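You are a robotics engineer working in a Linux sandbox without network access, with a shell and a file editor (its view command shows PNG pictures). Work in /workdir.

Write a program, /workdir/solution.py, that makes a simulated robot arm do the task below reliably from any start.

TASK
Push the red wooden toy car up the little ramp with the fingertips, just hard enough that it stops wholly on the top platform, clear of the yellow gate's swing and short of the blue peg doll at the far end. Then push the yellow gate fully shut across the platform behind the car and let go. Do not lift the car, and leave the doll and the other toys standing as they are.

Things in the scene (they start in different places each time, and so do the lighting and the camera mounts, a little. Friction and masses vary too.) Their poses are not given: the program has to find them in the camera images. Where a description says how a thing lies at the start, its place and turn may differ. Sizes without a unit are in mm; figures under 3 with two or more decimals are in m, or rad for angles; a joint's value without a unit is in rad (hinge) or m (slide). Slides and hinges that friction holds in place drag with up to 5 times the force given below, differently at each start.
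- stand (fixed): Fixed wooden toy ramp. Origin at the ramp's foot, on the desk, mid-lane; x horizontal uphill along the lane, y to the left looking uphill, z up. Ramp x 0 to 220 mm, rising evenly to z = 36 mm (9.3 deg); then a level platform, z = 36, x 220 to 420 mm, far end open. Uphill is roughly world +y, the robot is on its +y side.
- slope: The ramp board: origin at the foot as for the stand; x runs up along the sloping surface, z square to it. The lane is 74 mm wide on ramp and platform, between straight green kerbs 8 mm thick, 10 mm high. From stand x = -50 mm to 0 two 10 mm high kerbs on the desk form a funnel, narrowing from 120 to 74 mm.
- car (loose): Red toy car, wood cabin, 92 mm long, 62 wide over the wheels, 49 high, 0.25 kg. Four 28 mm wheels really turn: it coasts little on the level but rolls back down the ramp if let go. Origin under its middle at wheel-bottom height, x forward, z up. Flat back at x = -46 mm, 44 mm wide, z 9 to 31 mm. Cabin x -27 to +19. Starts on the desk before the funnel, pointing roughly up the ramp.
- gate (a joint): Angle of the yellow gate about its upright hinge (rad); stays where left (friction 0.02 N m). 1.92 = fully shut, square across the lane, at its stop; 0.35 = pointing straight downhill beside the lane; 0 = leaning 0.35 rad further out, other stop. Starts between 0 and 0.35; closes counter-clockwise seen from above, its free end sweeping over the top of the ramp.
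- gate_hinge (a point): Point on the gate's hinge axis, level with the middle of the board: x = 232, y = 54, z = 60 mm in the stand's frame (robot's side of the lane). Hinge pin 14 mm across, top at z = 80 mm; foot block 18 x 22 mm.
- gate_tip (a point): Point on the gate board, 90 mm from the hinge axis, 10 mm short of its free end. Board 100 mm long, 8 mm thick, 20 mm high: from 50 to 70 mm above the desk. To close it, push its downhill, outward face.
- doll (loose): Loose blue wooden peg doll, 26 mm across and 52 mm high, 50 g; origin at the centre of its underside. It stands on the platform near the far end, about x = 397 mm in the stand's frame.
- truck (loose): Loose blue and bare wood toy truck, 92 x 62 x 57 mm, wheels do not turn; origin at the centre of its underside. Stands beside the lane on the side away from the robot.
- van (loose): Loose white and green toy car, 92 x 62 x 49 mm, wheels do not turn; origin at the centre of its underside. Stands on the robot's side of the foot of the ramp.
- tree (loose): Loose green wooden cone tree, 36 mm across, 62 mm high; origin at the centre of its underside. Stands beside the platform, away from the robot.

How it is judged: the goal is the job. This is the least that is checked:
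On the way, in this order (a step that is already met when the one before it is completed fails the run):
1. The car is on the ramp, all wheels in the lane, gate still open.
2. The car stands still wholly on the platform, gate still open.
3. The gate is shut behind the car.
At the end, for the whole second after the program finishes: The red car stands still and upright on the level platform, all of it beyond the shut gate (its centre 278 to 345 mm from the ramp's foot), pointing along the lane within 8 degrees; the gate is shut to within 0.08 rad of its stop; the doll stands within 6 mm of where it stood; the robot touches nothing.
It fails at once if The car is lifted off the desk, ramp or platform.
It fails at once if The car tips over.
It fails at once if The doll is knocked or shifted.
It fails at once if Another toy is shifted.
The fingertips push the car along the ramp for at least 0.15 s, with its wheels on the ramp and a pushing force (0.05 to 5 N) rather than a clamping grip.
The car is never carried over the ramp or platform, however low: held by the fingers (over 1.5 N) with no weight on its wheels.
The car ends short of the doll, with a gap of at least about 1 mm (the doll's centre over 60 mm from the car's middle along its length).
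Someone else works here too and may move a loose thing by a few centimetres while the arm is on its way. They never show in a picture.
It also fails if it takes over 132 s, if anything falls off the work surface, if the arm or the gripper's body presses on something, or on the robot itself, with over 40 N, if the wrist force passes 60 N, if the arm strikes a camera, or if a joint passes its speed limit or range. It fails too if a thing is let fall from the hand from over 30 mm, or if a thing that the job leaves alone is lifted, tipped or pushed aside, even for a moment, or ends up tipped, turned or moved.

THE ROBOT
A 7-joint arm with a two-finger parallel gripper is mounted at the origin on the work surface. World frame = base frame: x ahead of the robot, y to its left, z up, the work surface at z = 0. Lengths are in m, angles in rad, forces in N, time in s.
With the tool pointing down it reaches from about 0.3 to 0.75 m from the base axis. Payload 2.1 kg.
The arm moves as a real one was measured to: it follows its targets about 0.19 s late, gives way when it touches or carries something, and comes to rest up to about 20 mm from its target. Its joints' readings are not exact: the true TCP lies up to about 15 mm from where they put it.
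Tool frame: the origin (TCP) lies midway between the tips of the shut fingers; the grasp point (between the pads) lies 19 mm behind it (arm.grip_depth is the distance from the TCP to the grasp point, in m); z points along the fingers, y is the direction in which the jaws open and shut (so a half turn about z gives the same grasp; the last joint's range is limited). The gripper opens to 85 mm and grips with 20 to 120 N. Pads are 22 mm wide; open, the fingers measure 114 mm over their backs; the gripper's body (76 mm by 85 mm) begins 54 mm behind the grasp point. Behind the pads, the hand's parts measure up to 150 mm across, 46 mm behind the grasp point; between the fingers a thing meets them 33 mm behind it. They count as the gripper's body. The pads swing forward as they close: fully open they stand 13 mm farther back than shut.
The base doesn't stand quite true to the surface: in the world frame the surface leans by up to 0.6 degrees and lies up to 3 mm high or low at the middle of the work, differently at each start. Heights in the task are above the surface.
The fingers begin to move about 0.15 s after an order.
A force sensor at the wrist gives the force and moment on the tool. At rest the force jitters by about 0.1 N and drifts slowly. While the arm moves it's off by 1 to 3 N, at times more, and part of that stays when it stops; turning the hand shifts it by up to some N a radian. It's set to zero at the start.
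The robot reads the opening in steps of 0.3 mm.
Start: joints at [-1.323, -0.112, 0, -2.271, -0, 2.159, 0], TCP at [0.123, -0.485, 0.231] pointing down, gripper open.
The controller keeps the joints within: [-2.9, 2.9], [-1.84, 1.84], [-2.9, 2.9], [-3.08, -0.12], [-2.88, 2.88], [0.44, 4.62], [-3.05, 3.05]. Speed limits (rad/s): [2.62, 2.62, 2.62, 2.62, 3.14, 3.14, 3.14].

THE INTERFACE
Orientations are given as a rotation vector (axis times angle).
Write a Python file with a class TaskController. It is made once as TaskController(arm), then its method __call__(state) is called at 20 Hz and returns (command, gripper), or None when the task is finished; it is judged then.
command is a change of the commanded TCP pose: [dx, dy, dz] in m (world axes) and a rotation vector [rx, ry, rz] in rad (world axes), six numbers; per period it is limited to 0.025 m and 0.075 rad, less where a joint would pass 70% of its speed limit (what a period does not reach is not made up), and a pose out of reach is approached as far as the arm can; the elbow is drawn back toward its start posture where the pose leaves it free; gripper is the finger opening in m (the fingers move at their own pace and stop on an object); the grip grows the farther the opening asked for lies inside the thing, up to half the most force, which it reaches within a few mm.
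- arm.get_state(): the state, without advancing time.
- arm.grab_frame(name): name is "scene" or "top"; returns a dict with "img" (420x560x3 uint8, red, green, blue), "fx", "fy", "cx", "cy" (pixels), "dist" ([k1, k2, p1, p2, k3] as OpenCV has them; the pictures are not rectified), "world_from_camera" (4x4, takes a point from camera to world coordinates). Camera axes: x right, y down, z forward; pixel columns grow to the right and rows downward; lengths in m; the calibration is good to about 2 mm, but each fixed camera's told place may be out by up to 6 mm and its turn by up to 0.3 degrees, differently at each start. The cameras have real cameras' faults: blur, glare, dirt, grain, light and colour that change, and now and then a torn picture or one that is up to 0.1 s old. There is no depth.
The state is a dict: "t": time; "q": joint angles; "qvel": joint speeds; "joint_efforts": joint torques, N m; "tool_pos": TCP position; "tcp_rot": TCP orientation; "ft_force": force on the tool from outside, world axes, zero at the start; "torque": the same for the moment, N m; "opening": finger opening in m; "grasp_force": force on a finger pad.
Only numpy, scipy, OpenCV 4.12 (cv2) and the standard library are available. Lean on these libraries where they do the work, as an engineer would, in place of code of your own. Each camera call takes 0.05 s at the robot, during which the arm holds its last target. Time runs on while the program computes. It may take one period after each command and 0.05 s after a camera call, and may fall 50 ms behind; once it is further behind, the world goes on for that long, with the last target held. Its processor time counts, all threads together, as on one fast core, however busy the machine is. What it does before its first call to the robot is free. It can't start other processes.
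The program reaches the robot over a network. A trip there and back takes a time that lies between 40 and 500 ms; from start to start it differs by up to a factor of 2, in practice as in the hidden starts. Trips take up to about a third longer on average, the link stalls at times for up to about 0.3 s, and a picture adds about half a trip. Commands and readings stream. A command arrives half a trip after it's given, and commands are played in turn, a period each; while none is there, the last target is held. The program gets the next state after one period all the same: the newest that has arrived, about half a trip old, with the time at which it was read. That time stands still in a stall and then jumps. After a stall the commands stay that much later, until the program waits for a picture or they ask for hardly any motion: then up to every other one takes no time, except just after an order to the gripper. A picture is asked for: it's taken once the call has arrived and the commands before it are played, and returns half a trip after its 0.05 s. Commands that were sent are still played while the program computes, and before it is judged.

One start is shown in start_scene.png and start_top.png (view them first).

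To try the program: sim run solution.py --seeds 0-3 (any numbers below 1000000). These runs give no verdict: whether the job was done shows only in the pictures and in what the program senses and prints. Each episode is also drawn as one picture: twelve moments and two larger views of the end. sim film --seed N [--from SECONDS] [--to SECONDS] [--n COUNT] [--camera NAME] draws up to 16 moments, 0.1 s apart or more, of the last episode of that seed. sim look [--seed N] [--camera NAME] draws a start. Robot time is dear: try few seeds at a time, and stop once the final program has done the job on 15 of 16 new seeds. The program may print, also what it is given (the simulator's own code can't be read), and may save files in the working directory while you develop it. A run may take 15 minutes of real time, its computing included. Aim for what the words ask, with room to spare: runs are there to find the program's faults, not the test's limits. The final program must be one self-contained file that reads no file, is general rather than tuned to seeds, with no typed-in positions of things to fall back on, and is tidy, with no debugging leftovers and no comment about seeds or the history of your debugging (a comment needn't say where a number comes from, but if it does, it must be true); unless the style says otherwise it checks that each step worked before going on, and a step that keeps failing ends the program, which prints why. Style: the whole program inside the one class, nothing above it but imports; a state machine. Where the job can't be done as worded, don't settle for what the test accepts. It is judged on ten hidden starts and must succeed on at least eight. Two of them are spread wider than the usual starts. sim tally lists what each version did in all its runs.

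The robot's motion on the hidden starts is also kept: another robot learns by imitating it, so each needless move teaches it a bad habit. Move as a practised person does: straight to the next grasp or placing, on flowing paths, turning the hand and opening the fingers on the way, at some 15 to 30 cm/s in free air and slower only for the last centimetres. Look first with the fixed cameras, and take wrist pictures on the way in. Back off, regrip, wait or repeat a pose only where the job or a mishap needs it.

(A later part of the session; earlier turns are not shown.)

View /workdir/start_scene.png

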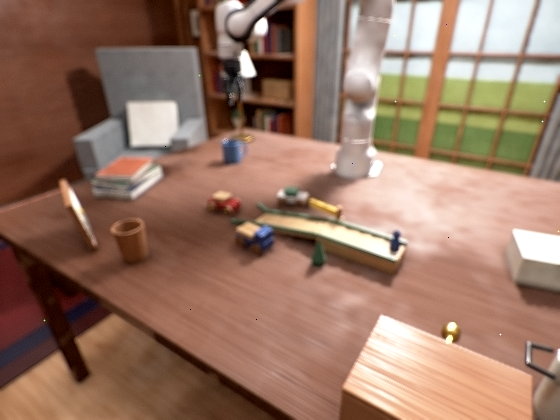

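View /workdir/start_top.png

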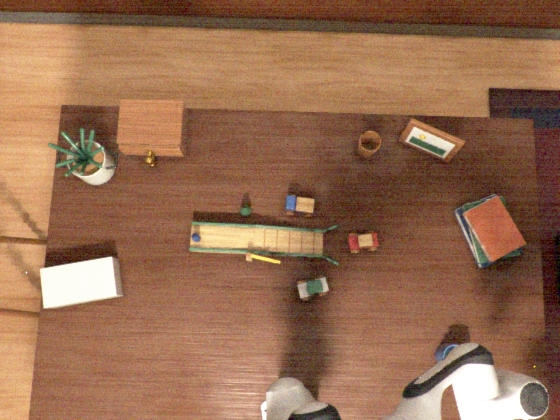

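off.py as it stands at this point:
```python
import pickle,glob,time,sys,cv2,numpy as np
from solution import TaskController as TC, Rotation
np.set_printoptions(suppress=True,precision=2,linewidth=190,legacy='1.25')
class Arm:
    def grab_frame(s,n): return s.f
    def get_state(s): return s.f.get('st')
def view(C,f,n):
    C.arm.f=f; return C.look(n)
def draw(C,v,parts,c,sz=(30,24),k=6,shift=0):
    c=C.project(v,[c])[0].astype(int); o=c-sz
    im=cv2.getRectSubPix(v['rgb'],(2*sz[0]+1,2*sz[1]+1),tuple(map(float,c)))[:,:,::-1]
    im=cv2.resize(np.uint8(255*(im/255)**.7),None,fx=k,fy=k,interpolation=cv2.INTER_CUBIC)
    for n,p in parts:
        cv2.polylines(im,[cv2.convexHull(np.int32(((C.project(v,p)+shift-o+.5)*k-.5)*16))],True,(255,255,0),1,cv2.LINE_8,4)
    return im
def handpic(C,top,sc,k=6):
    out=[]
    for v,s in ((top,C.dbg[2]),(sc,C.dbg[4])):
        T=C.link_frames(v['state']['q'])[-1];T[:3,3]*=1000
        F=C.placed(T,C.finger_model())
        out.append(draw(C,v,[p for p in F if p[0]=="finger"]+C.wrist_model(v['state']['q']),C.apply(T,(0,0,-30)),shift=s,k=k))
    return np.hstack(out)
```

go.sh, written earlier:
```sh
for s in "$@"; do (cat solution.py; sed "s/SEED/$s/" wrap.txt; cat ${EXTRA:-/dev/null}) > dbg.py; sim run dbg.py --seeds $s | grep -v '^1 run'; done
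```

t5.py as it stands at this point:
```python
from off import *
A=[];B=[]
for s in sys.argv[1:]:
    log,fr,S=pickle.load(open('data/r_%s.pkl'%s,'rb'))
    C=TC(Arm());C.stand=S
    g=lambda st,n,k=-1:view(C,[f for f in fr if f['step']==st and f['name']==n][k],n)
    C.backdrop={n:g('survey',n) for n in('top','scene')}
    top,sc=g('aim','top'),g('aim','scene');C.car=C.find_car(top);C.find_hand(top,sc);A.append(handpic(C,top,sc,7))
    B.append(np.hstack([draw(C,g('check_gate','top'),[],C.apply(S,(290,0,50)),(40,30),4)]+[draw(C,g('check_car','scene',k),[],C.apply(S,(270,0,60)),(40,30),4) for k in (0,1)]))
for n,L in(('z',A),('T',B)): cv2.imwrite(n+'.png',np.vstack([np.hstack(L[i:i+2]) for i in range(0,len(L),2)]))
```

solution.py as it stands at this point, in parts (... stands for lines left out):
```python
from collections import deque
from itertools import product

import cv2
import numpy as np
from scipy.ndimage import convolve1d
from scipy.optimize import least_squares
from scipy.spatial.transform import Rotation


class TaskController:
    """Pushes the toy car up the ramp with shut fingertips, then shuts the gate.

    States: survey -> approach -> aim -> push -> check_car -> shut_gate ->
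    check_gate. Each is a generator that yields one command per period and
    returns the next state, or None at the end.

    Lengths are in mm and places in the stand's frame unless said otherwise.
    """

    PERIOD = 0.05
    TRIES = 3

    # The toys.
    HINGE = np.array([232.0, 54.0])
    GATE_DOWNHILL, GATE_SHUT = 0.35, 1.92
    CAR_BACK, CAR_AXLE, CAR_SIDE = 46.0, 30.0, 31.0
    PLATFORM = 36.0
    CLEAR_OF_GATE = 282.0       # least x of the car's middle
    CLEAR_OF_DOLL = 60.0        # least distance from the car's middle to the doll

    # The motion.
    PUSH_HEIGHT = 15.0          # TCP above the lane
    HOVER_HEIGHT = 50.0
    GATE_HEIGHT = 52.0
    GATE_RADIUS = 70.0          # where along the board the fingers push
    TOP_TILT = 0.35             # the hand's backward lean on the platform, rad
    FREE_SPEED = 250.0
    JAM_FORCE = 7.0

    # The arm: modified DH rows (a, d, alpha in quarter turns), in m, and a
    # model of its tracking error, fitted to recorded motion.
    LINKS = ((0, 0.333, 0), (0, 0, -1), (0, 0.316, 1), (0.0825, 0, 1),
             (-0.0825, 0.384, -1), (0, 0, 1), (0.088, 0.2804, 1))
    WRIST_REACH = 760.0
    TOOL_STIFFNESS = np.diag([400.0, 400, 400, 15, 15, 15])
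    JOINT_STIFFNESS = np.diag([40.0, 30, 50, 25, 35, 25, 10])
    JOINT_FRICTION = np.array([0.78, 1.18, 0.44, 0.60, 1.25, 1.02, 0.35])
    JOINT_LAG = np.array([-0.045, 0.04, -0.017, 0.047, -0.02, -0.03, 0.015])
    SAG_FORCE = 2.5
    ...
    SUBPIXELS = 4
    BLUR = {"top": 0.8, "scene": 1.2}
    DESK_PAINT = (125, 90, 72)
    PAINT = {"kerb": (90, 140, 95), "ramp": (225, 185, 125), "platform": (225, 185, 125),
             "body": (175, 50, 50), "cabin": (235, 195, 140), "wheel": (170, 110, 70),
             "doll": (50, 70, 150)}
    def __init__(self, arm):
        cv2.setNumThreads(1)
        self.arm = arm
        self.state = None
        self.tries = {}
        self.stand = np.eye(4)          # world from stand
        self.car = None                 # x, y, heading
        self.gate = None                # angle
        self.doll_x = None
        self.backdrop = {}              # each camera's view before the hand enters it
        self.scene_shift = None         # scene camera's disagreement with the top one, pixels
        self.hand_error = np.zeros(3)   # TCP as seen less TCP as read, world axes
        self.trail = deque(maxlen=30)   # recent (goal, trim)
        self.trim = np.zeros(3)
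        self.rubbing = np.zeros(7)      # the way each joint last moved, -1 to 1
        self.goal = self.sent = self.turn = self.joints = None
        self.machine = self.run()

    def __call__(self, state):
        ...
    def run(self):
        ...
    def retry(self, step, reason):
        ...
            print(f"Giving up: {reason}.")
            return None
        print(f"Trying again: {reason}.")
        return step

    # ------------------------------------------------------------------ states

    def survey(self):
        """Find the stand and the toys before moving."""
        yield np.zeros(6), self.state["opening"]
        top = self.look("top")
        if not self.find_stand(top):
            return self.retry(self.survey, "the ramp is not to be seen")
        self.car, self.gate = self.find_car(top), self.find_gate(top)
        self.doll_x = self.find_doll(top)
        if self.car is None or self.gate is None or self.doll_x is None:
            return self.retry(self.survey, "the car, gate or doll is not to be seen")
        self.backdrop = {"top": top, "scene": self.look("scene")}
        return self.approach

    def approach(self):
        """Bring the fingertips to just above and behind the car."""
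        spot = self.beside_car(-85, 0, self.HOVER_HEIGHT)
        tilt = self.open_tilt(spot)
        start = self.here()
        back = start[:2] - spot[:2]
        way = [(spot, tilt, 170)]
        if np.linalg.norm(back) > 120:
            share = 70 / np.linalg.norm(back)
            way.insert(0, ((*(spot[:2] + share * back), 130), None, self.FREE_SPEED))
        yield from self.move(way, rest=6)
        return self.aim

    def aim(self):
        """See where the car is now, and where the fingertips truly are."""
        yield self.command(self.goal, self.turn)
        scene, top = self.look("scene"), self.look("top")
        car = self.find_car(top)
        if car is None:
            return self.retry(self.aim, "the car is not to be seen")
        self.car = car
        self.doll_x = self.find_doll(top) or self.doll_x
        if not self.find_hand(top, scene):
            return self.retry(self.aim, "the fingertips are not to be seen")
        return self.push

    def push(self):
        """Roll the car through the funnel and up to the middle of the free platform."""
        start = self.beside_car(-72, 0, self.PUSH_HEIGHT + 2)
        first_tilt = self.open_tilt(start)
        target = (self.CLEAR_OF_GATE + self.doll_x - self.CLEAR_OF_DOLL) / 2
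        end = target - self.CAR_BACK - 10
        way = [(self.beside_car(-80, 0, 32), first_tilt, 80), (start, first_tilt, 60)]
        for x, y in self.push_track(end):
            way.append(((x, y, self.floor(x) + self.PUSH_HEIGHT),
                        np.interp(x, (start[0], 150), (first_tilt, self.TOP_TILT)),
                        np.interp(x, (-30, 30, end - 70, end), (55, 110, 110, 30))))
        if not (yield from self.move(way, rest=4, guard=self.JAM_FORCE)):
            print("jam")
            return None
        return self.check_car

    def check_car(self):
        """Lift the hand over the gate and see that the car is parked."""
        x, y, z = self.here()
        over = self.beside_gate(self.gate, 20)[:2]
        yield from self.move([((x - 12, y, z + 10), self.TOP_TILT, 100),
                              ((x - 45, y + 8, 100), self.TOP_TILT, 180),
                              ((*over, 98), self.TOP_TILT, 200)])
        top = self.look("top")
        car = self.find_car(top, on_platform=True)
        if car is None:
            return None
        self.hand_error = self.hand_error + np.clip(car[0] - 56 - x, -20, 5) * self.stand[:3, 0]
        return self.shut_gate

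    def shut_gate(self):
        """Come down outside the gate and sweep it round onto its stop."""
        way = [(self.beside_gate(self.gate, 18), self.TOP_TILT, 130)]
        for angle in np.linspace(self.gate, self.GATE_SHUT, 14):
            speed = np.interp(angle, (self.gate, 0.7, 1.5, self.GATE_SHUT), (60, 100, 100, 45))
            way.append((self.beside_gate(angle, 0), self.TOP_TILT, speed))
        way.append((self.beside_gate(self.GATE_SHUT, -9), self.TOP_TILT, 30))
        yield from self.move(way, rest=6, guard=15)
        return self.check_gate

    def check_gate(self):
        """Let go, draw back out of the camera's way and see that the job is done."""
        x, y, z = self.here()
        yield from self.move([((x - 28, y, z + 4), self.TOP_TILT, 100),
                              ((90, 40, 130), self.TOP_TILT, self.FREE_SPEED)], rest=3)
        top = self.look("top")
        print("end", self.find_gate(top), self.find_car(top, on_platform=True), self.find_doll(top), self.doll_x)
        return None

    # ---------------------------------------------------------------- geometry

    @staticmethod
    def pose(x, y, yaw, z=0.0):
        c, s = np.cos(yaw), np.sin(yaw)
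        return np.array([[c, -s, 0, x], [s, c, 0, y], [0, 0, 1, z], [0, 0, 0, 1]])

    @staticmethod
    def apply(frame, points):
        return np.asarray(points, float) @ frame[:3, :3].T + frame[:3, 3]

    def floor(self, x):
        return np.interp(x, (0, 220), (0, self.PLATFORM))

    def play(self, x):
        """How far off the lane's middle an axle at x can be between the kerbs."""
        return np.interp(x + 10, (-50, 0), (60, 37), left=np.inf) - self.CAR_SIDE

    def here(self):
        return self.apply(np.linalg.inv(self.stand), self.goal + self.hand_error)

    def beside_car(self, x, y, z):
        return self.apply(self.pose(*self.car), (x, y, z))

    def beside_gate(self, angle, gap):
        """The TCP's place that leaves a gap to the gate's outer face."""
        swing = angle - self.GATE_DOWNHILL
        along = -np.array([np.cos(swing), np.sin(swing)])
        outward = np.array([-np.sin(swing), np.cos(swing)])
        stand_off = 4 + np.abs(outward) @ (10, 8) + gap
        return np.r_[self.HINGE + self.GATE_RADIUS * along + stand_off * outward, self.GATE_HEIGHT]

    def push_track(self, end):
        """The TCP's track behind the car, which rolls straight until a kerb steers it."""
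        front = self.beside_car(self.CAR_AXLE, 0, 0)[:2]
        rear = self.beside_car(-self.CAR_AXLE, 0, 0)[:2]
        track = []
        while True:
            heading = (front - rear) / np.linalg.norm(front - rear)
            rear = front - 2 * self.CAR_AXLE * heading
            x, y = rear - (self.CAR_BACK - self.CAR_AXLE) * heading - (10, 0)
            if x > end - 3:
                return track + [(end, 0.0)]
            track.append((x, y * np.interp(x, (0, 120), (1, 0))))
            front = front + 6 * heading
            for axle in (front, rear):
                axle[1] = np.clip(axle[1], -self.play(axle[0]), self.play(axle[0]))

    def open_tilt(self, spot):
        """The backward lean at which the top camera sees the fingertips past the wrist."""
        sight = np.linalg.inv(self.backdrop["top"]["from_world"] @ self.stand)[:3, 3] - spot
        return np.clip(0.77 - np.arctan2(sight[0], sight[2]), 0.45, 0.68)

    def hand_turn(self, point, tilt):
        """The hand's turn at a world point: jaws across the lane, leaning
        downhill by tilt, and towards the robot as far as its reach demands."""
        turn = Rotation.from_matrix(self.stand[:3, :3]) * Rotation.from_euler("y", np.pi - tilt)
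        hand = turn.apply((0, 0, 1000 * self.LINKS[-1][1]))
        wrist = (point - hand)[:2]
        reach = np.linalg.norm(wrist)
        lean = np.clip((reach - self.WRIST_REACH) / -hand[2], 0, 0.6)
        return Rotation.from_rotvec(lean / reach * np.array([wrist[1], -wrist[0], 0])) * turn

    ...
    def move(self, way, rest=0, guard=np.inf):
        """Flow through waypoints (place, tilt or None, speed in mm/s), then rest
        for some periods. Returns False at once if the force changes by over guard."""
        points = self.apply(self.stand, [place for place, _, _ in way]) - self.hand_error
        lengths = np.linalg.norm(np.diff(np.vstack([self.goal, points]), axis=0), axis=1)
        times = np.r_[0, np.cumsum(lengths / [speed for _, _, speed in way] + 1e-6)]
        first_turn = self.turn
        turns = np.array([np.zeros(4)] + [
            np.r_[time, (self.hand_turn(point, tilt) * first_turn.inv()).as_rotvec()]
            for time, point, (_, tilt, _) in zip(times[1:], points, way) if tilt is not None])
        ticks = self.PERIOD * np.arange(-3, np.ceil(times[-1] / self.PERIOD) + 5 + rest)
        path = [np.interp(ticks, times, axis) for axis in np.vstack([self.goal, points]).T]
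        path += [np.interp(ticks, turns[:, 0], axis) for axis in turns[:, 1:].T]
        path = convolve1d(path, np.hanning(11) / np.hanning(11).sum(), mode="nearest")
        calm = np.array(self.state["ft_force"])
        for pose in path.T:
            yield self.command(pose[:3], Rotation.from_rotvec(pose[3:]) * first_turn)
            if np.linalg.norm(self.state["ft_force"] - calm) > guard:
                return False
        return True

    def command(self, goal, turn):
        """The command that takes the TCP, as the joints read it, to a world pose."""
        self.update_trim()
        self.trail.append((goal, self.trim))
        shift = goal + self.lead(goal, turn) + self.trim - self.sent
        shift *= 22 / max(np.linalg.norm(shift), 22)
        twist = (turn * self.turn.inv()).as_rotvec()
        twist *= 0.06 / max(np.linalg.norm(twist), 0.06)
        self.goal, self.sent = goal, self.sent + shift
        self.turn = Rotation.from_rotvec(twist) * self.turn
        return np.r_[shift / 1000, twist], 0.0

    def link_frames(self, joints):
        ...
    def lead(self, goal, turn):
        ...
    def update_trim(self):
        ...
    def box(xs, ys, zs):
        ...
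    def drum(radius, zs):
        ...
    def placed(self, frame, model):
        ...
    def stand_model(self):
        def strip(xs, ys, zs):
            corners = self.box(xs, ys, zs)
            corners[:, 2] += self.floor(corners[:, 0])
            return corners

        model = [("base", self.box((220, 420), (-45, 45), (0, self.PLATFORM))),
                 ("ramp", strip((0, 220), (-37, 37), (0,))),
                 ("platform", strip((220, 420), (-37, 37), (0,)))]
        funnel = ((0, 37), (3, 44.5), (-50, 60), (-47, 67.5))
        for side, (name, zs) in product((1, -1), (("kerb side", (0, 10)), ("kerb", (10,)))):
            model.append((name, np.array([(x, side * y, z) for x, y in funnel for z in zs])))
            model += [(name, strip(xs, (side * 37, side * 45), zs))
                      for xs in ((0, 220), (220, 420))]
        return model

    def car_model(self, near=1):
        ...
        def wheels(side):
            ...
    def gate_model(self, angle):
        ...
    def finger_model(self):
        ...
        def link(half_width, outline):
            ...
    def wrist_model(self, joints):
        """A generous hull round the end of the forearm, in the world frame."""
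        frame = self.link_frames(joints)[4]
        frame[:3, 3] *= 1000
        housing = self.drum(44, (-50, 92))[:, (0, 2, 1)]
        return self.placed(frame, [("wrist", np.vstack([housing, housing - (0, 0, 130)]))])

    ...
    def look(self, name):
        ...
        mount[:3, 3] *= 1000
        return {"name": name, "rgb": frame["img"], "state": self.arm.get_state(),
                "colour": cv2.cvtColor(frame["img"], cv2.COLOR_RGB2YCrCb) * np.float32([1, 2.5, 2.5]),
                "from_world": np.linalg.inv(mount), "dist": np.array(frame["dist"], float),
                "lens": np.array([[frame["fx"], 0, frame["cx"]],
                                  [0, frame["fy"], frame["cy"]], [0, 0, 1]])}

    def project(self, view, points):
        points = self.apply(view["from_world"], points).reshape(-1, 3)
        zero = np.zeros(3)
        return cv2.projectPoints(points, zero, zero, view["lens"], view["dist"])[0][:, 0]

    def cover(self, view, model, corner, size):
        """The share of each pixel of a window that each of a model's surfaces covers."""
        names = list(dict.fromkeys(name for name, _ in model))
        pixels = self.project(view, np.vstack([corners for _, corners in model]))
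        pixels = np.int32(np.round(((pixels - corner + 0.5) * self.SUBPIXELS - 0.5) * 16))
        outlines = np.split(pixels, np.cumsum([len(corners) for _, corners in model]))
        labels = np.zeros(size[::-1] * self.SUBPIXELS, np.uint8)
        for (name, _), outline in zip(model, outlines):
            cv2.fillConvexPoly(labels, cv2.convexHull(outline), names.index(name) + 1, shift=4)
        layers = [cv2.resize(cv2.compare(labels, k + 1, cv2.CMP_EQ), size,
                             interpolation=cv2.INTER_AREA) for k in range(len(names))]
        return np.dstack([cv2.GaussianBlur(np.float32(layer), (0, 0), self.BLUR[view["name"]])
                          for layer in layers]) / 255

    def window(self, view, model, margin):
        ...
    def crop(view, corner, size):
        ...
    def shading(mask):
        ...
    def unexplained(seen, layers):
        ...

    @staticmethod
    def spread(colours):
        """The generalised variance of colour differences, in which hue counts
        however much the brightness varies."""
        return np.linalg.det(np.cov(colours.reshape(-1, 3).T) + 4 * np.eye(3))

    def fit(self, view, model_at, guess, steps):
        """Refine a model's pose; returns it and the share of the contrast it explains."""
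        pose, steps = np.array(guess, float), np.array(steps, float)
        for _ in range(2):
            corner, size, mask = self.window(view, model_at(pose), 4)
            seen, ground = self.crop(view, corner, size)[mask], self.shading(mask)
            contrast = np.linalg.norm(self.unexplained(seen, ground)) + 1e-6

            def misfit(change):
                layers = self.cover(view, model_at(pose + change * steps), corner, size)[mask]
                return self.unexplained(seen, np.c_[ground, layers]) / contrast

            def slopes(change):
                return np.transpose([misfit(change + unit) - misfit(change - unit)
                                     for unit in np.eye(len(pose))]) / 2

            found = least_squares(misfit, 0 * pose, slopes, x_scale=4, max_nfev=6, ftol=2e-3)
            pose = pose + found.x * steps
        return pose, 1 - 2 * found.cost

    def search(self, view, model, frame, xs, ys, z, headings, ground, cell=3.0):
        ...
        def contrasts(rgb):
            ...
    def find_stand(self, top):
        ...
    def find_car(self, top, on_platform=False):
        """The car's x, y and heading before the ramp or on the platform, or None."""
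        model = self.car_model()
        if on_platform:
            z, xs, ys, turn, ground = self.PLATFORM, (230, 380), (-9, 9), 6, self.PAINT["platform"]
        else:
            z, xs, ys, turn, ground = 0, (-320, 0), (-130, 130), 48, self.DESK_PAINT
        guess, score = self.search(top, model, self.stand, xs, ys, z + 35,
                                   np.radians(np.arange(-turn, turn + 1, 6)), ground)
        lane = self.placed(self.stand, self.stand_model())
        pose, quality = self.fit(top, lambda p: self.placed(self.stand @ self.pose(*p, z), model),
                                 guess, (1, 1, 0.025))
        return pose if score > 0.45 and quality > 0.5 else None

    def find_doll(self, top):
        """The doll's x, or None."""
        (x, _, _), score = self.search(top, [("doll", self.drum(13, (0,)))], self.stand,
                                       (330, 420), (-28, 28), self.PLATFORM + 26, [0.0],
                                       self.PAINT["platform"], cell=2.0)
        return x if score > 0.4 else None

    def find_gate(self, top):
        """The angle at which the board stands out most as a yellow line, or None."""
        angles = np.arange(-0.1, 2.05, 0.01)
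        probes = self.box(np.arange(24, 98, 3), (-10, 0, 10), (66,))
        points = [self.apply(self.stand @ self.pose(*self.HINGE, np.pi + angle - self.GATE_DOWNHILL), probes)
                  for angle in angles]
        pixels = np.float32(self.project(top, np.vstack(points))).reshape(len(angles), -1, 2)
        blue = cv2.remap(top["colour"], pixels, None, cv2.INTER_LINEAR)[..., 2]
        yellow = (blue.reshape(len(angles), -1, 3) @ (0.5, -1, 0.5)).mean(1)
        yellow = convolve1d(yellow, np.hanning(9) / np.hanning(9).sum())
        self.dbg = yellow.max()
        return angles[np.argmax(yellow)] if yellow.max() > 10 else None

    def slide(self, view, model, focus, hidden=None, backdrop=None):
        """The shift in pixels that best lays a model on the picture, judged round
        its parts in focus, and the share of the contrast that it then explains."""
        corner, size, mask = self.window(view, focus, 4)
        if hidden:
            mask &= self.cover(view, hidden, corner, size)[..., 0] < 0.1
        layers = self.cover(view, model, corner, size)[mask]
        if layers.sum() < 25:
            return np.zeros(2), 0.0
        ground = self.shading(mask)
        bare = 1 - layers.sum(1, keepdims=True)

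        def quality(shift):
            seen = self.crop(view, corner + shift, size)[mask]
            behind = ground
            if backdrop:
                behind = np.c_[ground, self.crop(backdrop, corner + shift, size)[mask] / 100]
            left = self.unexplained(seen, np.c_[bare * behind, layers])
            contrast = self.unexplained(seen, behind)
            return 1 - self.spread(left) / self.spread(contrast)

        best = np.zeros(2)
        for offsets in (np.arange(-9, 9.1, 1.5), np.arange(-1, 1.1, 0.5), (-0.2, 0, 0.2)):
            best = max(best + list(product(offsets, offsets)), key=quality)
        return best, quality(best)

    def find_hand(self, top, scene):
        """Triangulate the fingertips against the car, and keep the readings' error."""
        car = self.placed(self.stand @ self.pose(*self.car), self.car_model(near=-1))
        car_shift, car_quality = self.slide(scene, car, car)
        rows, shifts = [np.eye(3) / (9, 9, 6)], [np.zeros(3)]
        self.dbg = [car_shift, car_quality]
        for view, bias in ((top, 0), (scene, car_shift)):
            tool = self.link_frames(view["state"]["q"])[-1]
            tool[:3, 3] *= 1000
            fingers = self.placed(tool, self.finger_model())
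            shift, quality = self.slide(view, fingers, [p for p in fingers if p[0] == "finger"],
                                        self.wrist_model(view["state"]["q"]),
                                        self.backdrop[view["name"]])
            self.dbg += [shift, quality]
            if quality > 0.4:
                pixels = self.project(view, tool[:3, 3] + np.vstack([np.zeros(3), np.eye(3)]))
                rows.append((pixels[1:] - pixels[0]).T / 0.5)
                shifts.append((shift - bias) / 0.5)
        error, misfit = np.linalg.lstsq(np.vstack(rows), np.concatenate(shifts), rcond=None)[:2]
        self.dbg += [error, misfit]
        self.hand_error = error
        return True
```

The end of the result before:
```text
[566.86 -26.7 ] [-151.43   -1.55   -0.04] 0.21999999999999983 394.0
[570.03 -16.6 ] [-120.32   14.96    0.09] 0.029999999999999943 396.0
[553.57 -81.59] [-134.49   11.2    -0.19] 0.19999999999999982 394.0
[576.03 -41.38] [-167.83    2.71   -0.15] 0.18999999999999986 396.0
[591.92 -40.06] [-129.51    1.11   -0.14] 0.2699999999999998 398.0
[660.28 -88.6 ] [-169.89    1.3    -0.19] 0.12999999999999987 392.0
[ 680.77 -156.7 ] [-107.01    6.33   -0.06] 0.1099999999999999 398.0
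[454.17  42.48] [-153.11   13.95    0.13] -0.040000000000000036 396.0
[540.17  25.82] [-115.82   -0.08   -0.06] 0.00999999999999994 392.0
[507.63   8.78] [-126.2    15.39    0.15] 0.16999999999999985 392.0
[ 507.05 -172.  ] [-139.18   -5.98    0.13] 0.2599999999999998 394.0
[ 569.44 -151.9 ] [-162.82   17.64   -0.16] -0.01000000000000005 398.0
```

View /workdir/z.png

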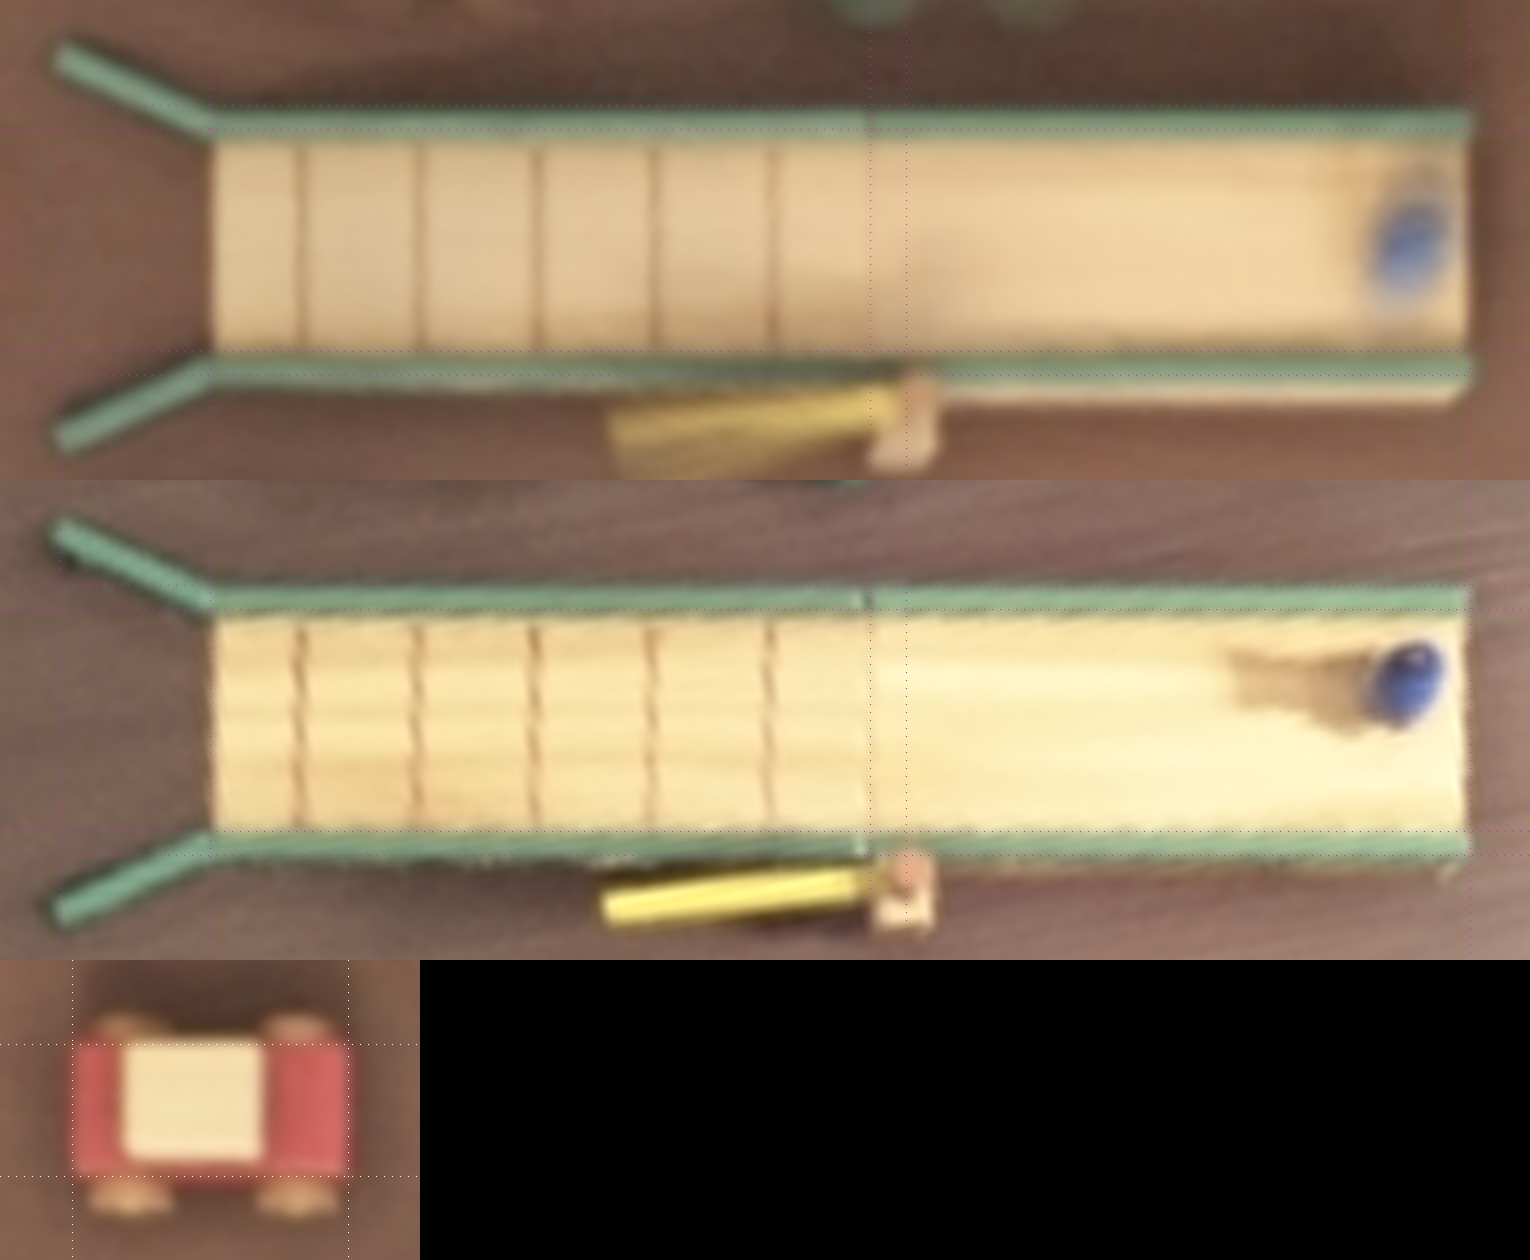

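```bash
cd /workdir; python3 - <<'E'
s=open('solution.py').read()
def rep(a,b):
    global s
    assert a in s,a
    s=s.replace(a,b)
rep('''        for side, (name, zs) in product((1, -1), (("kerb side", (0, 10)), ("kerb", (10,)))):
            model.append((name, np.array([(x, side * y, z) for x, y in funnel for z in zs])))
            model += [(name, strip(xs, (side * 37, side * 45), zs))
''','''        for side in (1, -1):
            model.append(("kerb", np.array([(x, side * y, z) for x, y in funnel for z in (0, 10)])))
            model += [("kerb", strip(xs, (side * 37, side * 45), (0, 10)))
''')
rep('''        names = list(dict.fromkeys(name for name, _ in model))
''','''        if view["name"] == "top":   # from above, side faces are too thin to tell apart
            model = [(name.split()[0], corners) for name, corners in model]
        names = list(dict.fromkeys(name for name, _ in model))
''')
rep("def fit(self, view, model_at, guess, steps):","def fit(self, view, model_at, guess, steps, beneath=()):")
rep("""                layers = self.cover(view, model_at(pose + change * steps), corner, size)[mask]
""","""                model = [*beneath, *model_at(pose + change * steps)]
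                layers = self.cover(view, model, corner, size)[mask]
""")
rep("guess, (1, 1, 0.025))","guess, (1, 1, 0.025), lane)")
rep('''        housing = self.drum(44, (-50, 92))[:, (0, 2, 1)]
        return self.placed(frame, [("wrist", np.vstack([housing, housing - (0, 0, 130)]))])''','''        housing = self.drum(60, (-50, 100))[:, (0, 2, 1)]
        forearm = self.drum(40, (-50, 98))[:, (0, 2, 1)] - (0, 0, 130)
        return self.placed(frame, [("wrist", np.vstack([housing, forearm]))])''')
s=s[:s.index("    def slide(")]+'''    def slide(self, view, model, focus, hidden=None, backdrop=None):
        """How well a model explains the picture round its parts in focus, as a
        smooth function of its shift in pixels; None if too little of it shows."""
        corner, size, mask = self.window(view, focus, 4)
        if hidden:
            mask &= self.cover(view, hidden, corner, size)[..., 0] < 0.1
        layers = self.cover(view, model, corner, size)[mask]
        if layers.sum() < 40:
            return None
        ground = self.shading(mask)
        bare = 1 - layers.sum(1, keepdims=True)

        def score(shift):
            seen = self.crop(view, corner + shift, size)[mask]
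            behind = ground
            if backdrop:
                behind = np.c_[ground, self.crop(backdrop, corner + shift, size)[mask] / 100]
            return np.log(self.spread(self.unexplained(seen, behind))
                          / self.spread(self.unexplained(seen, np.c_[bare * behind, layers])))

        shifts = np.arange(-10.0, 11)
        return RectBivariateSpline(shifts, shifts, [[score((u, v)) for v in shifts] for u in shifts])

    def find_hand(self, top, scene):
        """Locate the fingertips in both pictures at once and keep the readings'
        error. The car beside them ties the scene camera to the top one."""
        car = self.placed(self.stand @ self.pose(*self.car), self.car_model(near=-1))
        shifts = np.mgrid[-8:8:0.1, -8:8:0.1].reshape(2, -1)
        cs = self.slide(scene, car, car).ev(*shifts)
        scene_shift = shifts[:, np.argmax(cs)]
        errors = np.mgrid[-26:27, -26:27, -16:17].reshape(3, -1).T
        scores = []
        self.dbg = [scene_shift, cs.max()]; sh = []
        for view, bias in ((top, 0), (scene, scene_shift)):
            joints = view["state"]["q"]
            tool = self.link_frames(joints)[-1]
            tool[:3, 3] *= 1000
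            hand = self.placed(tool, self.finger_model())
            match = self.slide(view, hand, [part for part in hand if part[0] == "finger"],
                               self.wrist_model(joints), self.backdrop[view["name"]])
            pixels = self.project(view, tool[:3, 3] + np.vstack([np.zeros(3), np.eye(3)]))
            sh.append(errors @ (pixels[1:] - pixels[0]) + bias)
            scores.append(match.ev(*sh[-1].T) if match else np.zeros(len(errors)))
        best = np.argmax(sum(scores) - 0.04 * np.sum((errors / (9, 9, 6)) ** 2, axis=1))
        self.dbg += [sh[0][best], scores[0][best], sh[1][best], scores[1][best], scores[0].max(), scores[1].max()]
        self.dbg = [np.round(x, 2) for x in self.dbg]
        self.hand_error = errors[best].astype(float)
        return True
'''
rep("from scipy.ndimage","from scipy.interpolate import RectBivariateSpline\nfrom scipy.ndimage")
open('solution.py','w').write(s)
E
cat > t5.py <<'E'
from off import *
A=[];B=[]
for s in sys.argv[1:]:
    log,fr,S=pickle.load(open('data/r_%s.pkl'%s,'rb'))
    C=TC(Arm())
    g=lambda st,n,k=-1:view(C,[f for f in fr if f['step']==st and f['name']==n][k],n)
    C.backdrop={n:g('survey',n) for n in('top','scene')};C.find_stand(C.backdrop['top'])
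    top,sc=g('aim','top'),g('aim','scene');C.car=C.find_car(top);t=time.time();C.find_hand(top,sc);t=time.time()-t;A.append(handpic(C,top,sc,5))
    print(s,C.car,C.hand_error,*C.dbg,round(t,2),C.find_car(g('check_car','top'),True),np.array([C.find_gate(top),C.find_gate(g('check_gate','top'))]))
    B.append(cv2.absdiff(g('check_gate','top')['rgb'],C.backdrop['top']['rgb'])[120:350,120:480])
for n,L in(('z',A),('T',B)):
    L+=[0*L[0]]*(-len(L)%3);cv2.imwrite(n+'.png',np.vstack([np.hstack(L[i:i+3]) for i in range(0,len(L),3)]))
E
OMP_NUM_THREADS=1 python3 t5.py 0 5 6 7 9 11 12 13 14
```

View /workdir/z.png

```text
0 [-120.69   13.06    0.09] [-4.  4. -4.] [ 0.  -1.1] 3.67 [-1.43  1.44] 1.9 [ 1.98 -0.07] 2.45 1.92 2.45 0.62 [306.97  -3.71   0.01] [0.03 1.95]
5 [-170.72   -2.84   -0.19] [-7.  5. -4.] [-1.9  0.7] 3.68 [-1.73  2.43] 2.17 [1.17 1.48] 2.15 2.18 2.21 0.52 [325.4    8.28   0.  ] [0.15 1.91]
6 [-108.57    5.3    -0.05] [ 1.  1. -7.] [-0.2  0.1] 3.21 [-0.82  0.2 ] 1.39 [0.12 2.42] 0.86 1.51 0.99 0.61 [321.62  -5.05   0.02] [0.12 1.95]
7 [-154.11   12.36    0.13] [-2.  3.  0.] [2.  0.1] 4.59 [-0.98  0.62] 1.78 [3.15 0.08] 2.9 1.79 2.91 0.65 [302.58  -1.95  -0.01] [-0.03  1.91]
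9 [-126.96   12.86    0.14] [ 0.  8. -4.] [ 1.8 -0.6] 4.79 [-2.73  0.15] 2.1 [3.91 1.31] 2.47 2.15 2.57 0.56 [302.41  -2.8   -0.01] [0.19 1.92]
11 [-165.22   13.56   -0.17] [-12.   6.  -4.] [-3.5  1.3] 4.12 [-2.06  3.97] 2.13 [0.63 1.56] 2.8 2.13 2.81 0.61 [309.07  -0.92  -0.  ] [-0.01  1.92]
12 [-150.56   -6.22   -0.17] [ -5.  11. -10.] [-0.9 -0.1] 4.5 [-4.18  2.17] 2.67 [3.32 3.13] 3.01 2.7 3.06 0.61 [309.87   8.31  -0.01] [0.22 1.94]
13 [-170.2    14.77   -0.22] [ 3. 10. -5.] [ 2.5 -1.4] 4.47 [-3.53 -0.59] 2.19 [4.25 1.22] 2.41 2.2 2.45 0.61 [309.78  -1.99   0.  ] [0.21 1.94]
14 [-131.92    4.6     0.07] [-2. 10. -2.] [0.6 0.9] 3.09 [-3.3   0.71] 2.54 [3.53 2.1 ] 2.42 2.54 2.43 0.58 [305.27   9.46  -0.01] [0.29 1.93]
```

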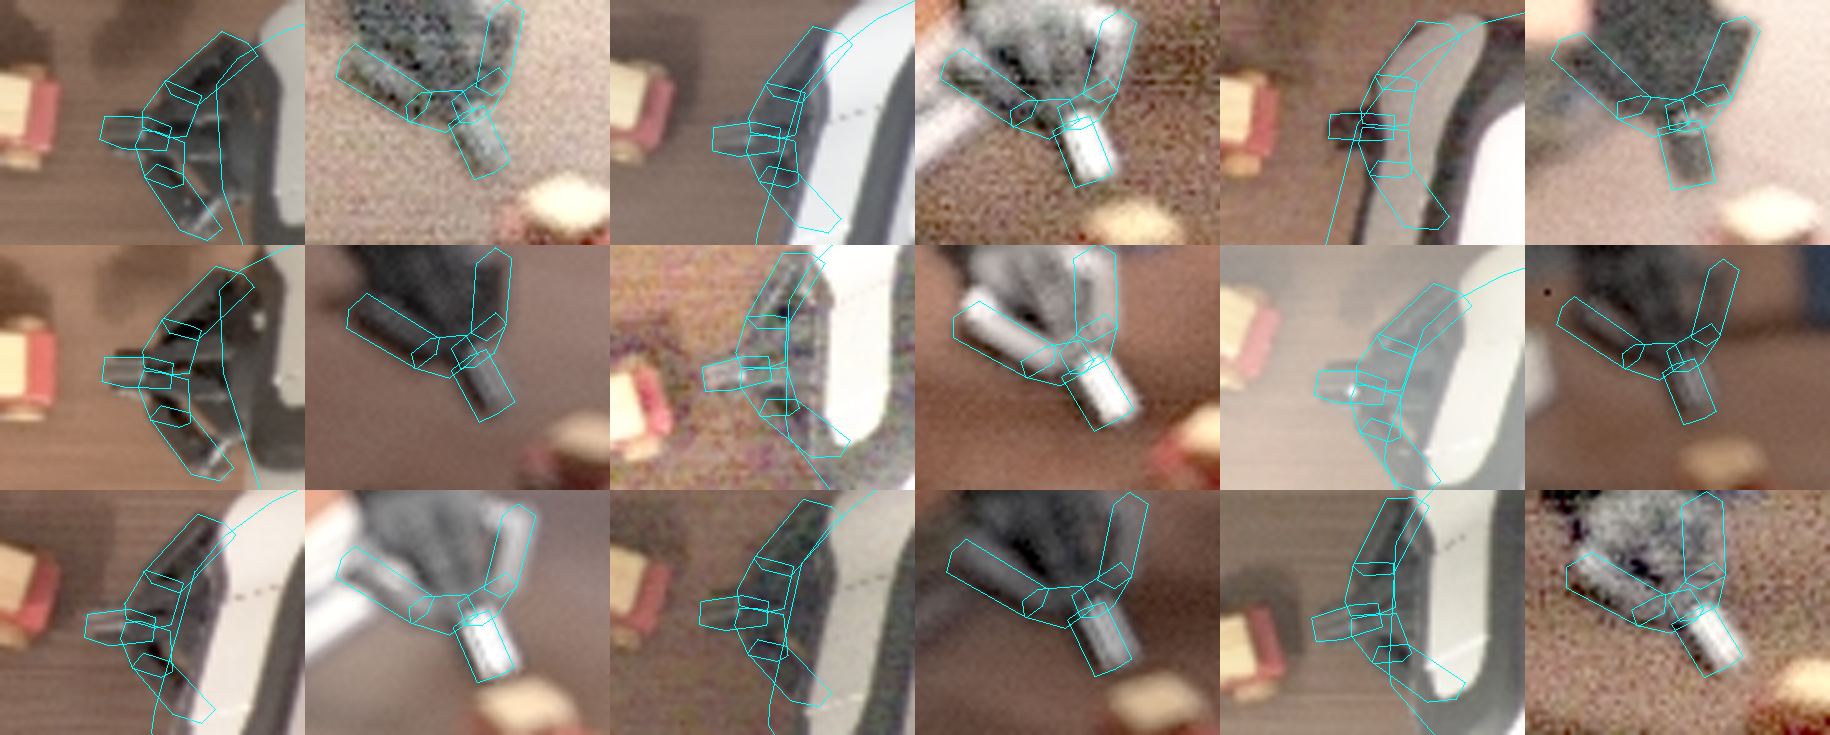

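```bash
cd /workdir; python3 - <<'E'
s=open('solution.py').read()
def rep(a,b):
    global s
    assert a in s,a
    s=s.replace(a,b)
def between(a,b,new):
    global s
    i=s.index(a); j=s.index(b,i) if b else len(s)
    s=s[:i]+new+s[j:]
between('    States: survey','    Lengths are in','''    States: survey -> approach -> aim -> push -> check_car -> shut_gate ->
    check_gate, with line_up, back_out and push_on for mishaps. Each is a
    generator that yields one command per period and returns the next state,
    or None at the end.

''')
between('    PUSH_HEIGHT =','    GATE_HEIGHT','''    TIP = np.array([10.0, 8.0])  # half extents of the shut fingertips, along and across the lane
    PUSH_HEIGHT = 15.0          # TCP above the lane
    HOVER_HEIGHT = 58.0
    OVER_GATE = 100.0
''')
rep("        self.scene_shift = None         # scene camera's disagreement with the top one, pixels\n","")
rep("        self.doll_x = None\n","        self.doll_x = None\n        self.gate_press = 9.0           # how far past the gate's stop the fingers aim\n")
between('    def survey(','    # ---------------------------------------------------------------- geometry','''    def survey(self):
        """Find the stand and the toys before moving."""
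        yield np.zeros(6), self.state["opening"]
        top = self.look("top")
        if not self.find_stand(top):
            return self.retry(self.survey, "the ramp is not to be seen")
        self.car, self.gate = self.find_car(top), self.find_gate(top)
        self.doll_x = self.find_doll(top)
        if self.car is None or self.gate is None or self.doll_x is None:
            return self.retry(self.survey, "the car, gate or doll is not to be seen")
        self.backdrop = {"top": top, "scene": self.look("scene")}
        return self.approach

    def approach(self):
        """Bring the fingertips to just above and behind the car."""
        spot = self.beside_car(-95, 0, self.HOVER_HEIGHT)
        tilt = self.open_tilt(spot)
        way = [(spot, tilt, 170)]
        back = (self.here() - spot)[:2]
        if np.linalg.norm(back) > 150:
            bend = spot[:2] + 70 * back / np.linalg.norm(back)
            way.insert(0, ((*bend, 125), tilt, self.FREE_SPEED))
        yield from self.move(way, rest=5)
        return self.aim

    def aim(self):
        """See where the car is now, and where the fingertips truly are."""
        yield self.command(self.goal, self.turn), 0.0
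        scene, top = self.look("scene"), self.look("top")
        car = self.find_car(top)
        if car is None:
            return self.retry(self.aim, "the car is not to be seen before the ramp")
        self.car = car
        self.doll_x = self.find_doll(top) or self.doll_x
        if not self.find_hand(top, scene):
            return self.retry(self.aim, "the fingertips are not to be seen")
        if self.misses_funnel():
            return self.retry(self.line_up, "the car does not point into the funnel")
        return self.push

    def line_up(self):
        """Slide the car onto the lane's middle line, with a fingertip on each
        wheel of one side, which also turns it straight."""
        x, y, heading = self.car
        side = np.copysign(1, y)
        skew = self.CAR_AXLE * abs(np.sin(heading))
        touch = self.CAR_SIDE + self.TIP[0] + 1
        start = side * (abs(y) + 1.5 * skew + touch + 14)
        stop = side * (min(abs(y) - skew - 3, 0) + touch)
        way = [((x - 50, (self.here()[1] + start) / 2, 80), 0.2, 150),
               ((x, start, 70), 0, 150), ((x, start, 9), 0, 110), ((x, stop, 9), 0, 45)]
        wheelbase = 2 * self.CAR_AXLE - self.TIP[1]
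        yield from self.move(way, rest=3, guard=self.JAM_FORCE, swivel=np.pi / 2, opening=wheelbase)
        x, y, z = self.here()
        yield from self.move([((x, y + side * 15, z + 4), 0, 90), ((x, y + side * 18, 80), 0, 180)],
                             swivel=np.pi / 2, opening=wheelbase)
        self.car = np.array([x, stop - side * touch, 0])
        return self.approach

    def push(self):
        """Roll the car through the funnel and up to its place in one stroke."""
        start = self.beside_car(-70, 0, self.PUSH_HEIGHT + 3)
        tilt, end = self.open_tilt(start), self.push_end()
        well_behind = self.apply(np.linalg.inv(self.pose(*self.car)), self.here())[0] < -70
        way = [(self.beside_car(-80, 0, 32 if well_behind else self.HOVER_HEIGHT), tilt, 100),
               (start, tilt, 60)]
        for x, y in self.push_track(end):
            way.append(((x, y, self.floor(x) + self.PUSH_HEIGHT),
                        np.interp(x, (start[0], 150), (tilt, self.TOP_TILT)),
                        np.interp(x, (-40, 20, end - 70, end), (65, 110, 110, 30))))
        if (yield from self.move(way, rest=2, guard=self.JAM_FORCE)):
            return self.check_car
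        return self.back_out

    def back_out(self):
        """Ease a jammed car back down to the desk and lift the fingers clear."""
        x, y, _ = self.here()
        stop = min(x - 35, -130)
        tilt = self.open_tilt(np.array([stop, y, 0]))
        way = [((at, y, self.floor(at) + self.PUSH_HEIGHT + 4), tilt, 70)
               for at in (min(x - 10, 0), stop)]
        yield from self.move(way + [((stop - 10, y, self.HOVER_HEIGHT), tilt, 120)], rest=5)
        return self.retry(self.aim, "the car jams")

    def check_car(self):
        """Lift the hand over the gate and see that the car is parked."""
        x, y, z = self.here()
        yield from self.move([((x - 12, y, z + 10), self.TOP_TILT, 100),
                              ((x - 45, y + 8, self.OVER_GATE), self.TOP_TILT, 180),
                              (self.over_gate(), self.TOP_TILT, 200)])
        car = self.seek(self.find_parked_car)
        if car is None:
            return self.retry(self.approach, "the car is not on the platform")
        self.car = car
        # The car stays where the fingertips left it, which shows their error up here.
        surprise = car[0] - self.CAR_BACK - self.TIP[0] - x
        self.hand_error = self.hand_error + np.clip(surprise, -15, 12) * self.stand[:3, 0]
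        if car[0] < self.CLEAR_OF_GATE + 6:
            return self.retry(self.push_on, "the car stands in the gate's way")
        return self.shut_gate

    def push_on(self):
        """Push a car that stopped short on to its place."""
        x = self.car[0] - self.CAR_BACK - self.TIP[0] - 20
        z = self.PLATFORM + self.PUSH_HEIGHT
        yield from self.move([((x - 10, 0, self.OVER_GATE), self.TOP_TILT, 180),
                              ((x, 0, z + 2), self.TOP_TILT, 100),
                              ((self.push_end(), 0, z), self.TOP_TILT, 40)],
                             rest=2, guard=self.JAM_FORCE)
        return self.check_car

    def shut_gate(self):
        """Come down outside the gate and sweep it round onto its stop."""
        way = [(self.beside_gate(self.gate, 18), self.TOP_TILT, 130)]
        for angle in np.linspace(self.gate, self.GATE_SHUT, 14):
            speed = np.interp(angle, (0.3, 0.7, 1.5, self.GATE_SHUT), (65, 100, 100, 45))
            way.append((self.beside_gate(angle, 0), self.TOP_TILT, speed))
        way.append((self.beside_gate(self.GATE_SHUT, -self.gate_press), self.TOP_TILT, 30))
        yield from self.move(way, rest=4, guard=2 * self.JAM_FORCE)
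        return self.check_gate

    def check_gate(self):
        """Let go, draw back out of the camera's way and see that the job is done."""
        x, y, z = self.here()
        yield from self.move([((x - 28, y, z + 6), self.TOP_TILT, 120),
                              ((90, 20, 130), self.TOP_TILT, self.FREE_SPEED)])
        gate = self.seek(self.find_gate)
        if gate is None:
            print("Giving up: the gate is not to be seen.")
            return None
        self.gate = gate
        if gate < self.GATE_SHUT - 0.045:
            step = self.retry(self.shut_gate, "the gate is not shut")
            if step:
                self.gate_press += 5
                yield from self.move([(self.over_gate(), self.TOP_TILT, 200)])
            return step
        if self.car[0] > self.doll_x - self.CLEAR_OF_DOLL:
            print("The gate is shut, but the car stopped too close to the doll.")
        else:
            print("Done: the car is parked and the gate is shut.")
        return None

''')
rep("np.abs(outward) @ (10, 8)","np.abs(outward) @ self.TIP")
rep("* heading - (10, 0)","* heading - (self.TIP[0], 0)")
rep('''    def push_track(''','''    def over_gate(self):
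        return np.r_[self.beside_gate(self.gate, 20)[:2], self.OVER_GATE]

    def misses_funnel(self):
        """Whether the car, still outside, would reach the funnel too far aside or askew."""
        x, y, heading = self.car
        mouth = -60     # the front axle's x when its wheels reach the kerbs' ends
        aside = abs(y + (mouth - x) * np.tan(heading))
        return x + self.CAR_AXLE < mouth + 2 and (aside > self.play(mouth) - 3 or abs(heading) > 0.33)

    def push_end(self):
        """The TCP's x that leaves the car midway between the gate and the doll."""
        middle = (self.CLEAR_OF_GATE + self.doll_x - self.CLEAR_OF_DOLL) / 2
        return middle - self.CAR_BACK - self.TIP[0]

    def push_track(''')
between('    def move(','        path = convolve1d','''    def move(self, way, rest=0, guard=np.inf, swivel=0.0, opening=0.0):
        """Flow through waypoints (place, tilt, speed in mm/s), then rest for some
        periods. Stops and returns False if the force changes by more than guard."""
        places, tilts, speeds = zip(*way)
        points = np.vstack([self.goal, self.apply(self.stand, places) - self.hand_error])
        first_turn = self.turn
        turns = np.array([np.zeros(3)] + [
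            (self.hand_turn(point, tilt, swivel) * first_turn.inv()).as_rotvec()
            for point, tilt in zip(points[1:], tilts)])
        spans = np.maximum(np.linalg.norm(np.diff(points, axis=0), axis=1) / speeds,
                           np.linalg.norm(np.diff(turns, axis=0), axis=1) / self.TURN_SPEED)
        times = np.r_[0, np.cumsum(spans + 1e-6)]
        ticks = self.PERIOD * np.arange(-3, np.ceil(times[-1] / self.PERIOD) + 5 + rest)
        path = [np.interp(ticks, times, axis) for axis in np.c_[points, turns].T]
''')
rep('''            yield self.command(pose[:3], Rotation.from_rotvec(pose[3:]) * first_turn)
            if np.linalg.norm(self.state["ft_force"] - calm) > guard:
''','''            turn = Rotation.from_rotvec(pose[3:]) * first_turn
            yield self.command(pose[:3], turn), opening / 1000
            if np.linalg.norm(self.state["ft_force"] - calm) > guard:
                self.goal = 1000 * np.array(self.state["tool_pos"])
                self.trail.clear()
''')
rep("return np.r_[shift / 1000, twist], 0.0","return np.r_[shift / 1000, twist]")
rep("    JAM_FORCE = 7.0\n","    TURN_SPEED = 1.1            # rad/s\n    JAM_FORCE = 7.0\n")
rep('''point, tilt):
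        """The hand's turn at a world point: jaws across the lane, leaning
        downhill by tilt, and towards the robot as far as its reach demands."""
        turn = Rotation.from_matrix(self.stand[:3, :3]) * Rotation.from_euler("y", np.pi - tilt)
''','''point, tilt, swivel):
        """The hand's turn at a world point: jaws across the lane unless swivelled,
        leaning downhill by tilt, and towards the robot as far as its reach demands."""
        turn = (Rotation.from_matrix(self.stand[:3, :3])
                * Rotation.from_euler("YZ", (np.pi - tilt, -swivel)))
''')
rep("        self.dbg = yellow.max()\n","")
rep('''    def find_doll(''','''    def find_parked_car(self, top):
        return self.find_car(top, on_platform=True)

    def find_doll(''')
rep('''    def project(''','''    def seek(self, finder):
        """What a finder sees from above, given a second picture if the first fails."""
        found = finder(self.look("top"))
        return finder(self.look("top")) if found is None else found

    def project(''')
between("        shifts = np.mgrid[-8",None,'''        shifts = np.mgrid[-8:8:0.1, -8:8:0.1].reshape(2, -1)
        scene_shift = shifts[:, np.argmax(self.slide(scene, car, car).ev(*shifts))]
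        sightings = []
        for view, bias in ((top, 0), (scene, scene_shift)):
            joints = view["state"]["q"]
            tool = self.link_frames(joints)[-1]
            tool[:3, 3] *= 1000
            hand = self.placed(tool, self.finger_model())
            match = self.slide(view, hand, [part for part in hand if part[0] == "finger"],
                               self.wrist_model(joints), self.backdrop[view["name"]])
            if match:
                pixels = self.project(view, tool[:3, 3] + np.vstack([np.zeros(3), np.eye(3)]))
                sightings.append((match, pixels[1:] - pixels[0], bias))
        if not sightings:
            return False
        error = np.zeros(3)
        for grid in (np.mgrid[-26:27:2, -26:27:2, -16:17:2], np.mgrid[-4:5, -4:5, -4:5] / 2):
            errors = error + grid.reshape(3, -1).T
            scores = sum(match.ev(*(errors @ slope + bias).T) for match, slope, bias in sightings)
            scores -= np.sum((errors / (45, 45, 30)) ** 2, axis=1)   # small errors are likelier
            error = errors[np.argmax(scores)]
        if scores.max() < 0.8:
            return False
        self.hand_error = error
        return True
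''')
open('solution.py','w').write(s)
E
cat > ex2.txt <<'E'
    def touch(s,x,y,z0,tilt):
        yield from s.move([((x,y,z0+10),tilt,60)],rest=15)
        n=len(s.log); f0=s.state['ft_force'][2]
        yield from s.move([((x,y,z0-10),tilt,5)],guard=3,rest=15)
        z=[(s.apply(np.linalg.inv(s.stand),l[0]['tool_pos']*1000+s.hand_error)[2]-z0) for l in s.log[n:] if l[0]['ft_force'][2]-f0>1.2]
        print('TOUCH',np.array(z[:1]+z[-1:]),end=' ')
    def push(s):
        p=s.beside_car(-85,0,0); t=s.open_tilt(p)
        yield from s.touch(p[0],p[1],11*np.sin(t),t)
        yield from s.move([((p[0],p[1],50),t,80)])
        r=yield from Base.push(s)
        x,y,z=s.here()
        yield from s.touch(x-12,y,36+11*np.sin(.35),.35)
        yield from s.move([((x-12,y,z),.35,60),((x,y,z),.35,30)])
        return r
E
EXTRA=ex2.txt bash go.sh 12
```

```text
seed 12: ran (35.22 s, 0.87 s of it while the program computed)
  peaks (forces smoothed over 0.04 s; joint_speed as a share of its limit): {'wrist_N': 4.61, 'joint_speed': 0.3}
  printed:
    
    0.0 survey   car [-150.59   -6.51   -0.18]  gate 0.21  doll 398.0
    0.0 approach 
    4.3 aim   car [-150.52   -6.42   -0.17]  doll 398.0  hand True [ -4.5  11.5 -11. ] 
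    4.4 push TOUCH [-3.36 -3.47] TOUCH [-2.48 -2.63] 
    26.7 check_car   car [315.35   8.44  -0.  ]
    28.1 shut_gate 
    31.8 check_gate   gate 1.92Done: the car is parked and the gate is shut.
seed 12 drawn, picture: /workdir/pics/film_28_12.png
```

```bash
cd /workdir; EXTRA=ex2.txt bash go.sh 6 7 15 16
```

```text
seed 6: ran (33.11 s, 0.79 s of it while the program computed)
  peaks (forces smoothed over 0.04 s; joint_speed as a share of its limit): {'wrist_N': 4.89, 'joint_speed': 0.37}
  printed:
    
    0.0 survey   car [-108.23    4.87   -0.06]  gate 0.12  doll 398.0
    0.0 approach 
    4.8 aim   car [-108.71    5.19   -0.06]  doll 398.0  hand True [ 1.   0.5 -4.5] 
    4.8 push TOUCH [1.95 1.76] TOUCH [3.43 3.31] 
    24.4 check_car   car [316.6   -4.75   0.01]
    25.8 shut_gate 
    29.8 check_gate   gate 1.95Done: the car is parked and the gate is shut.
seed 6 drawn, picture: /workdir/pics/film_29_6.png
seed 7: ran (33.06 s, 0.99 s of it while the program computed)
  peaks (forces smoothed over 0.04 s; joint_speed as a share of its limit): {'wrist_N': 5.88, 'joint_speed': 0.26}
  printed:
    
    0.0 survey   car [-154.1    12.38    0.14]  gate -0.02  doll 396.0
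    0.0 approach 
    4.2 aim   car [-154.1    12.36    0.13]  doll 396.0  hand True [-2.   3.5 -0.5] 
    4.3 push TOUCH [-0.67 -0.78] TOUCH [7.76 7.63] 
    24.2 check_car   car [304.96  -2.09  -0.  ]
    25.6 shut_gate 
    29.8 check_gate   gate 1.94Done: the car is parked and the gate is shut.
seed 7 drawn, picture: /workdir/pics/film_30_7.png
seed 15: ran (35.49 s, 0.97 s of it while the program computed)
  peaks (forces smoothed over 0.04 s; joint_speed as a share of its limit): {'wrist_N': 5.13, 'joint_speed': 0.26}
  printed:
    
    0.0 survey   car [-137.27   -9.92   -0.08]  gate 0.01  doll 394.0
    0.0 approach 
    4.7 aim   car [-137.33  -10.04   -0.08]  doll 394.0  hand True [-4.   7.   1.5] 
    4.7 push TOUCH [-1.27 -1.39] TOUCH [4.96 4.84] 
    25.9 check_car   car [309.95   7.42  -0.  ]
    27.3 shut_gate 
    31.7 check_gate   gate 1.91Done: the car is parked and the gate is shut.
seed 15 drawn, picture: /workdir/pics/film_31_15.png
seed 16: ran (35.1 s, 1.12 s of it while the program computed)
  peaks (forces smoothed over 0.04 s; joint_speed as a share of its limit): {'wrist_N': 4.5, 'joint_speed': 0.31}
  printed:
    
    0.0 survey   car [-133.    -12.39    0.13]  gate 0.19  doll 392.0
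    0.0 approach 
    5.4 aim   car [-132.94  -12.15    0.11]  doll 392.0  hand True [-8.5 -3.5 -8. ] 
    5.4 push TOUCH [-0.64 -0.78] TOUCH [0.75 0.57] 
    26.3 check_car   car [310.82   8.37  -0.03]
    27.6 shut_gate 
    31.6 check_gate   gate 1.94Done: the car is parked and the gate is shut.
seed 16 drawn, picture: /workdir/pics/film_32_16.png
```

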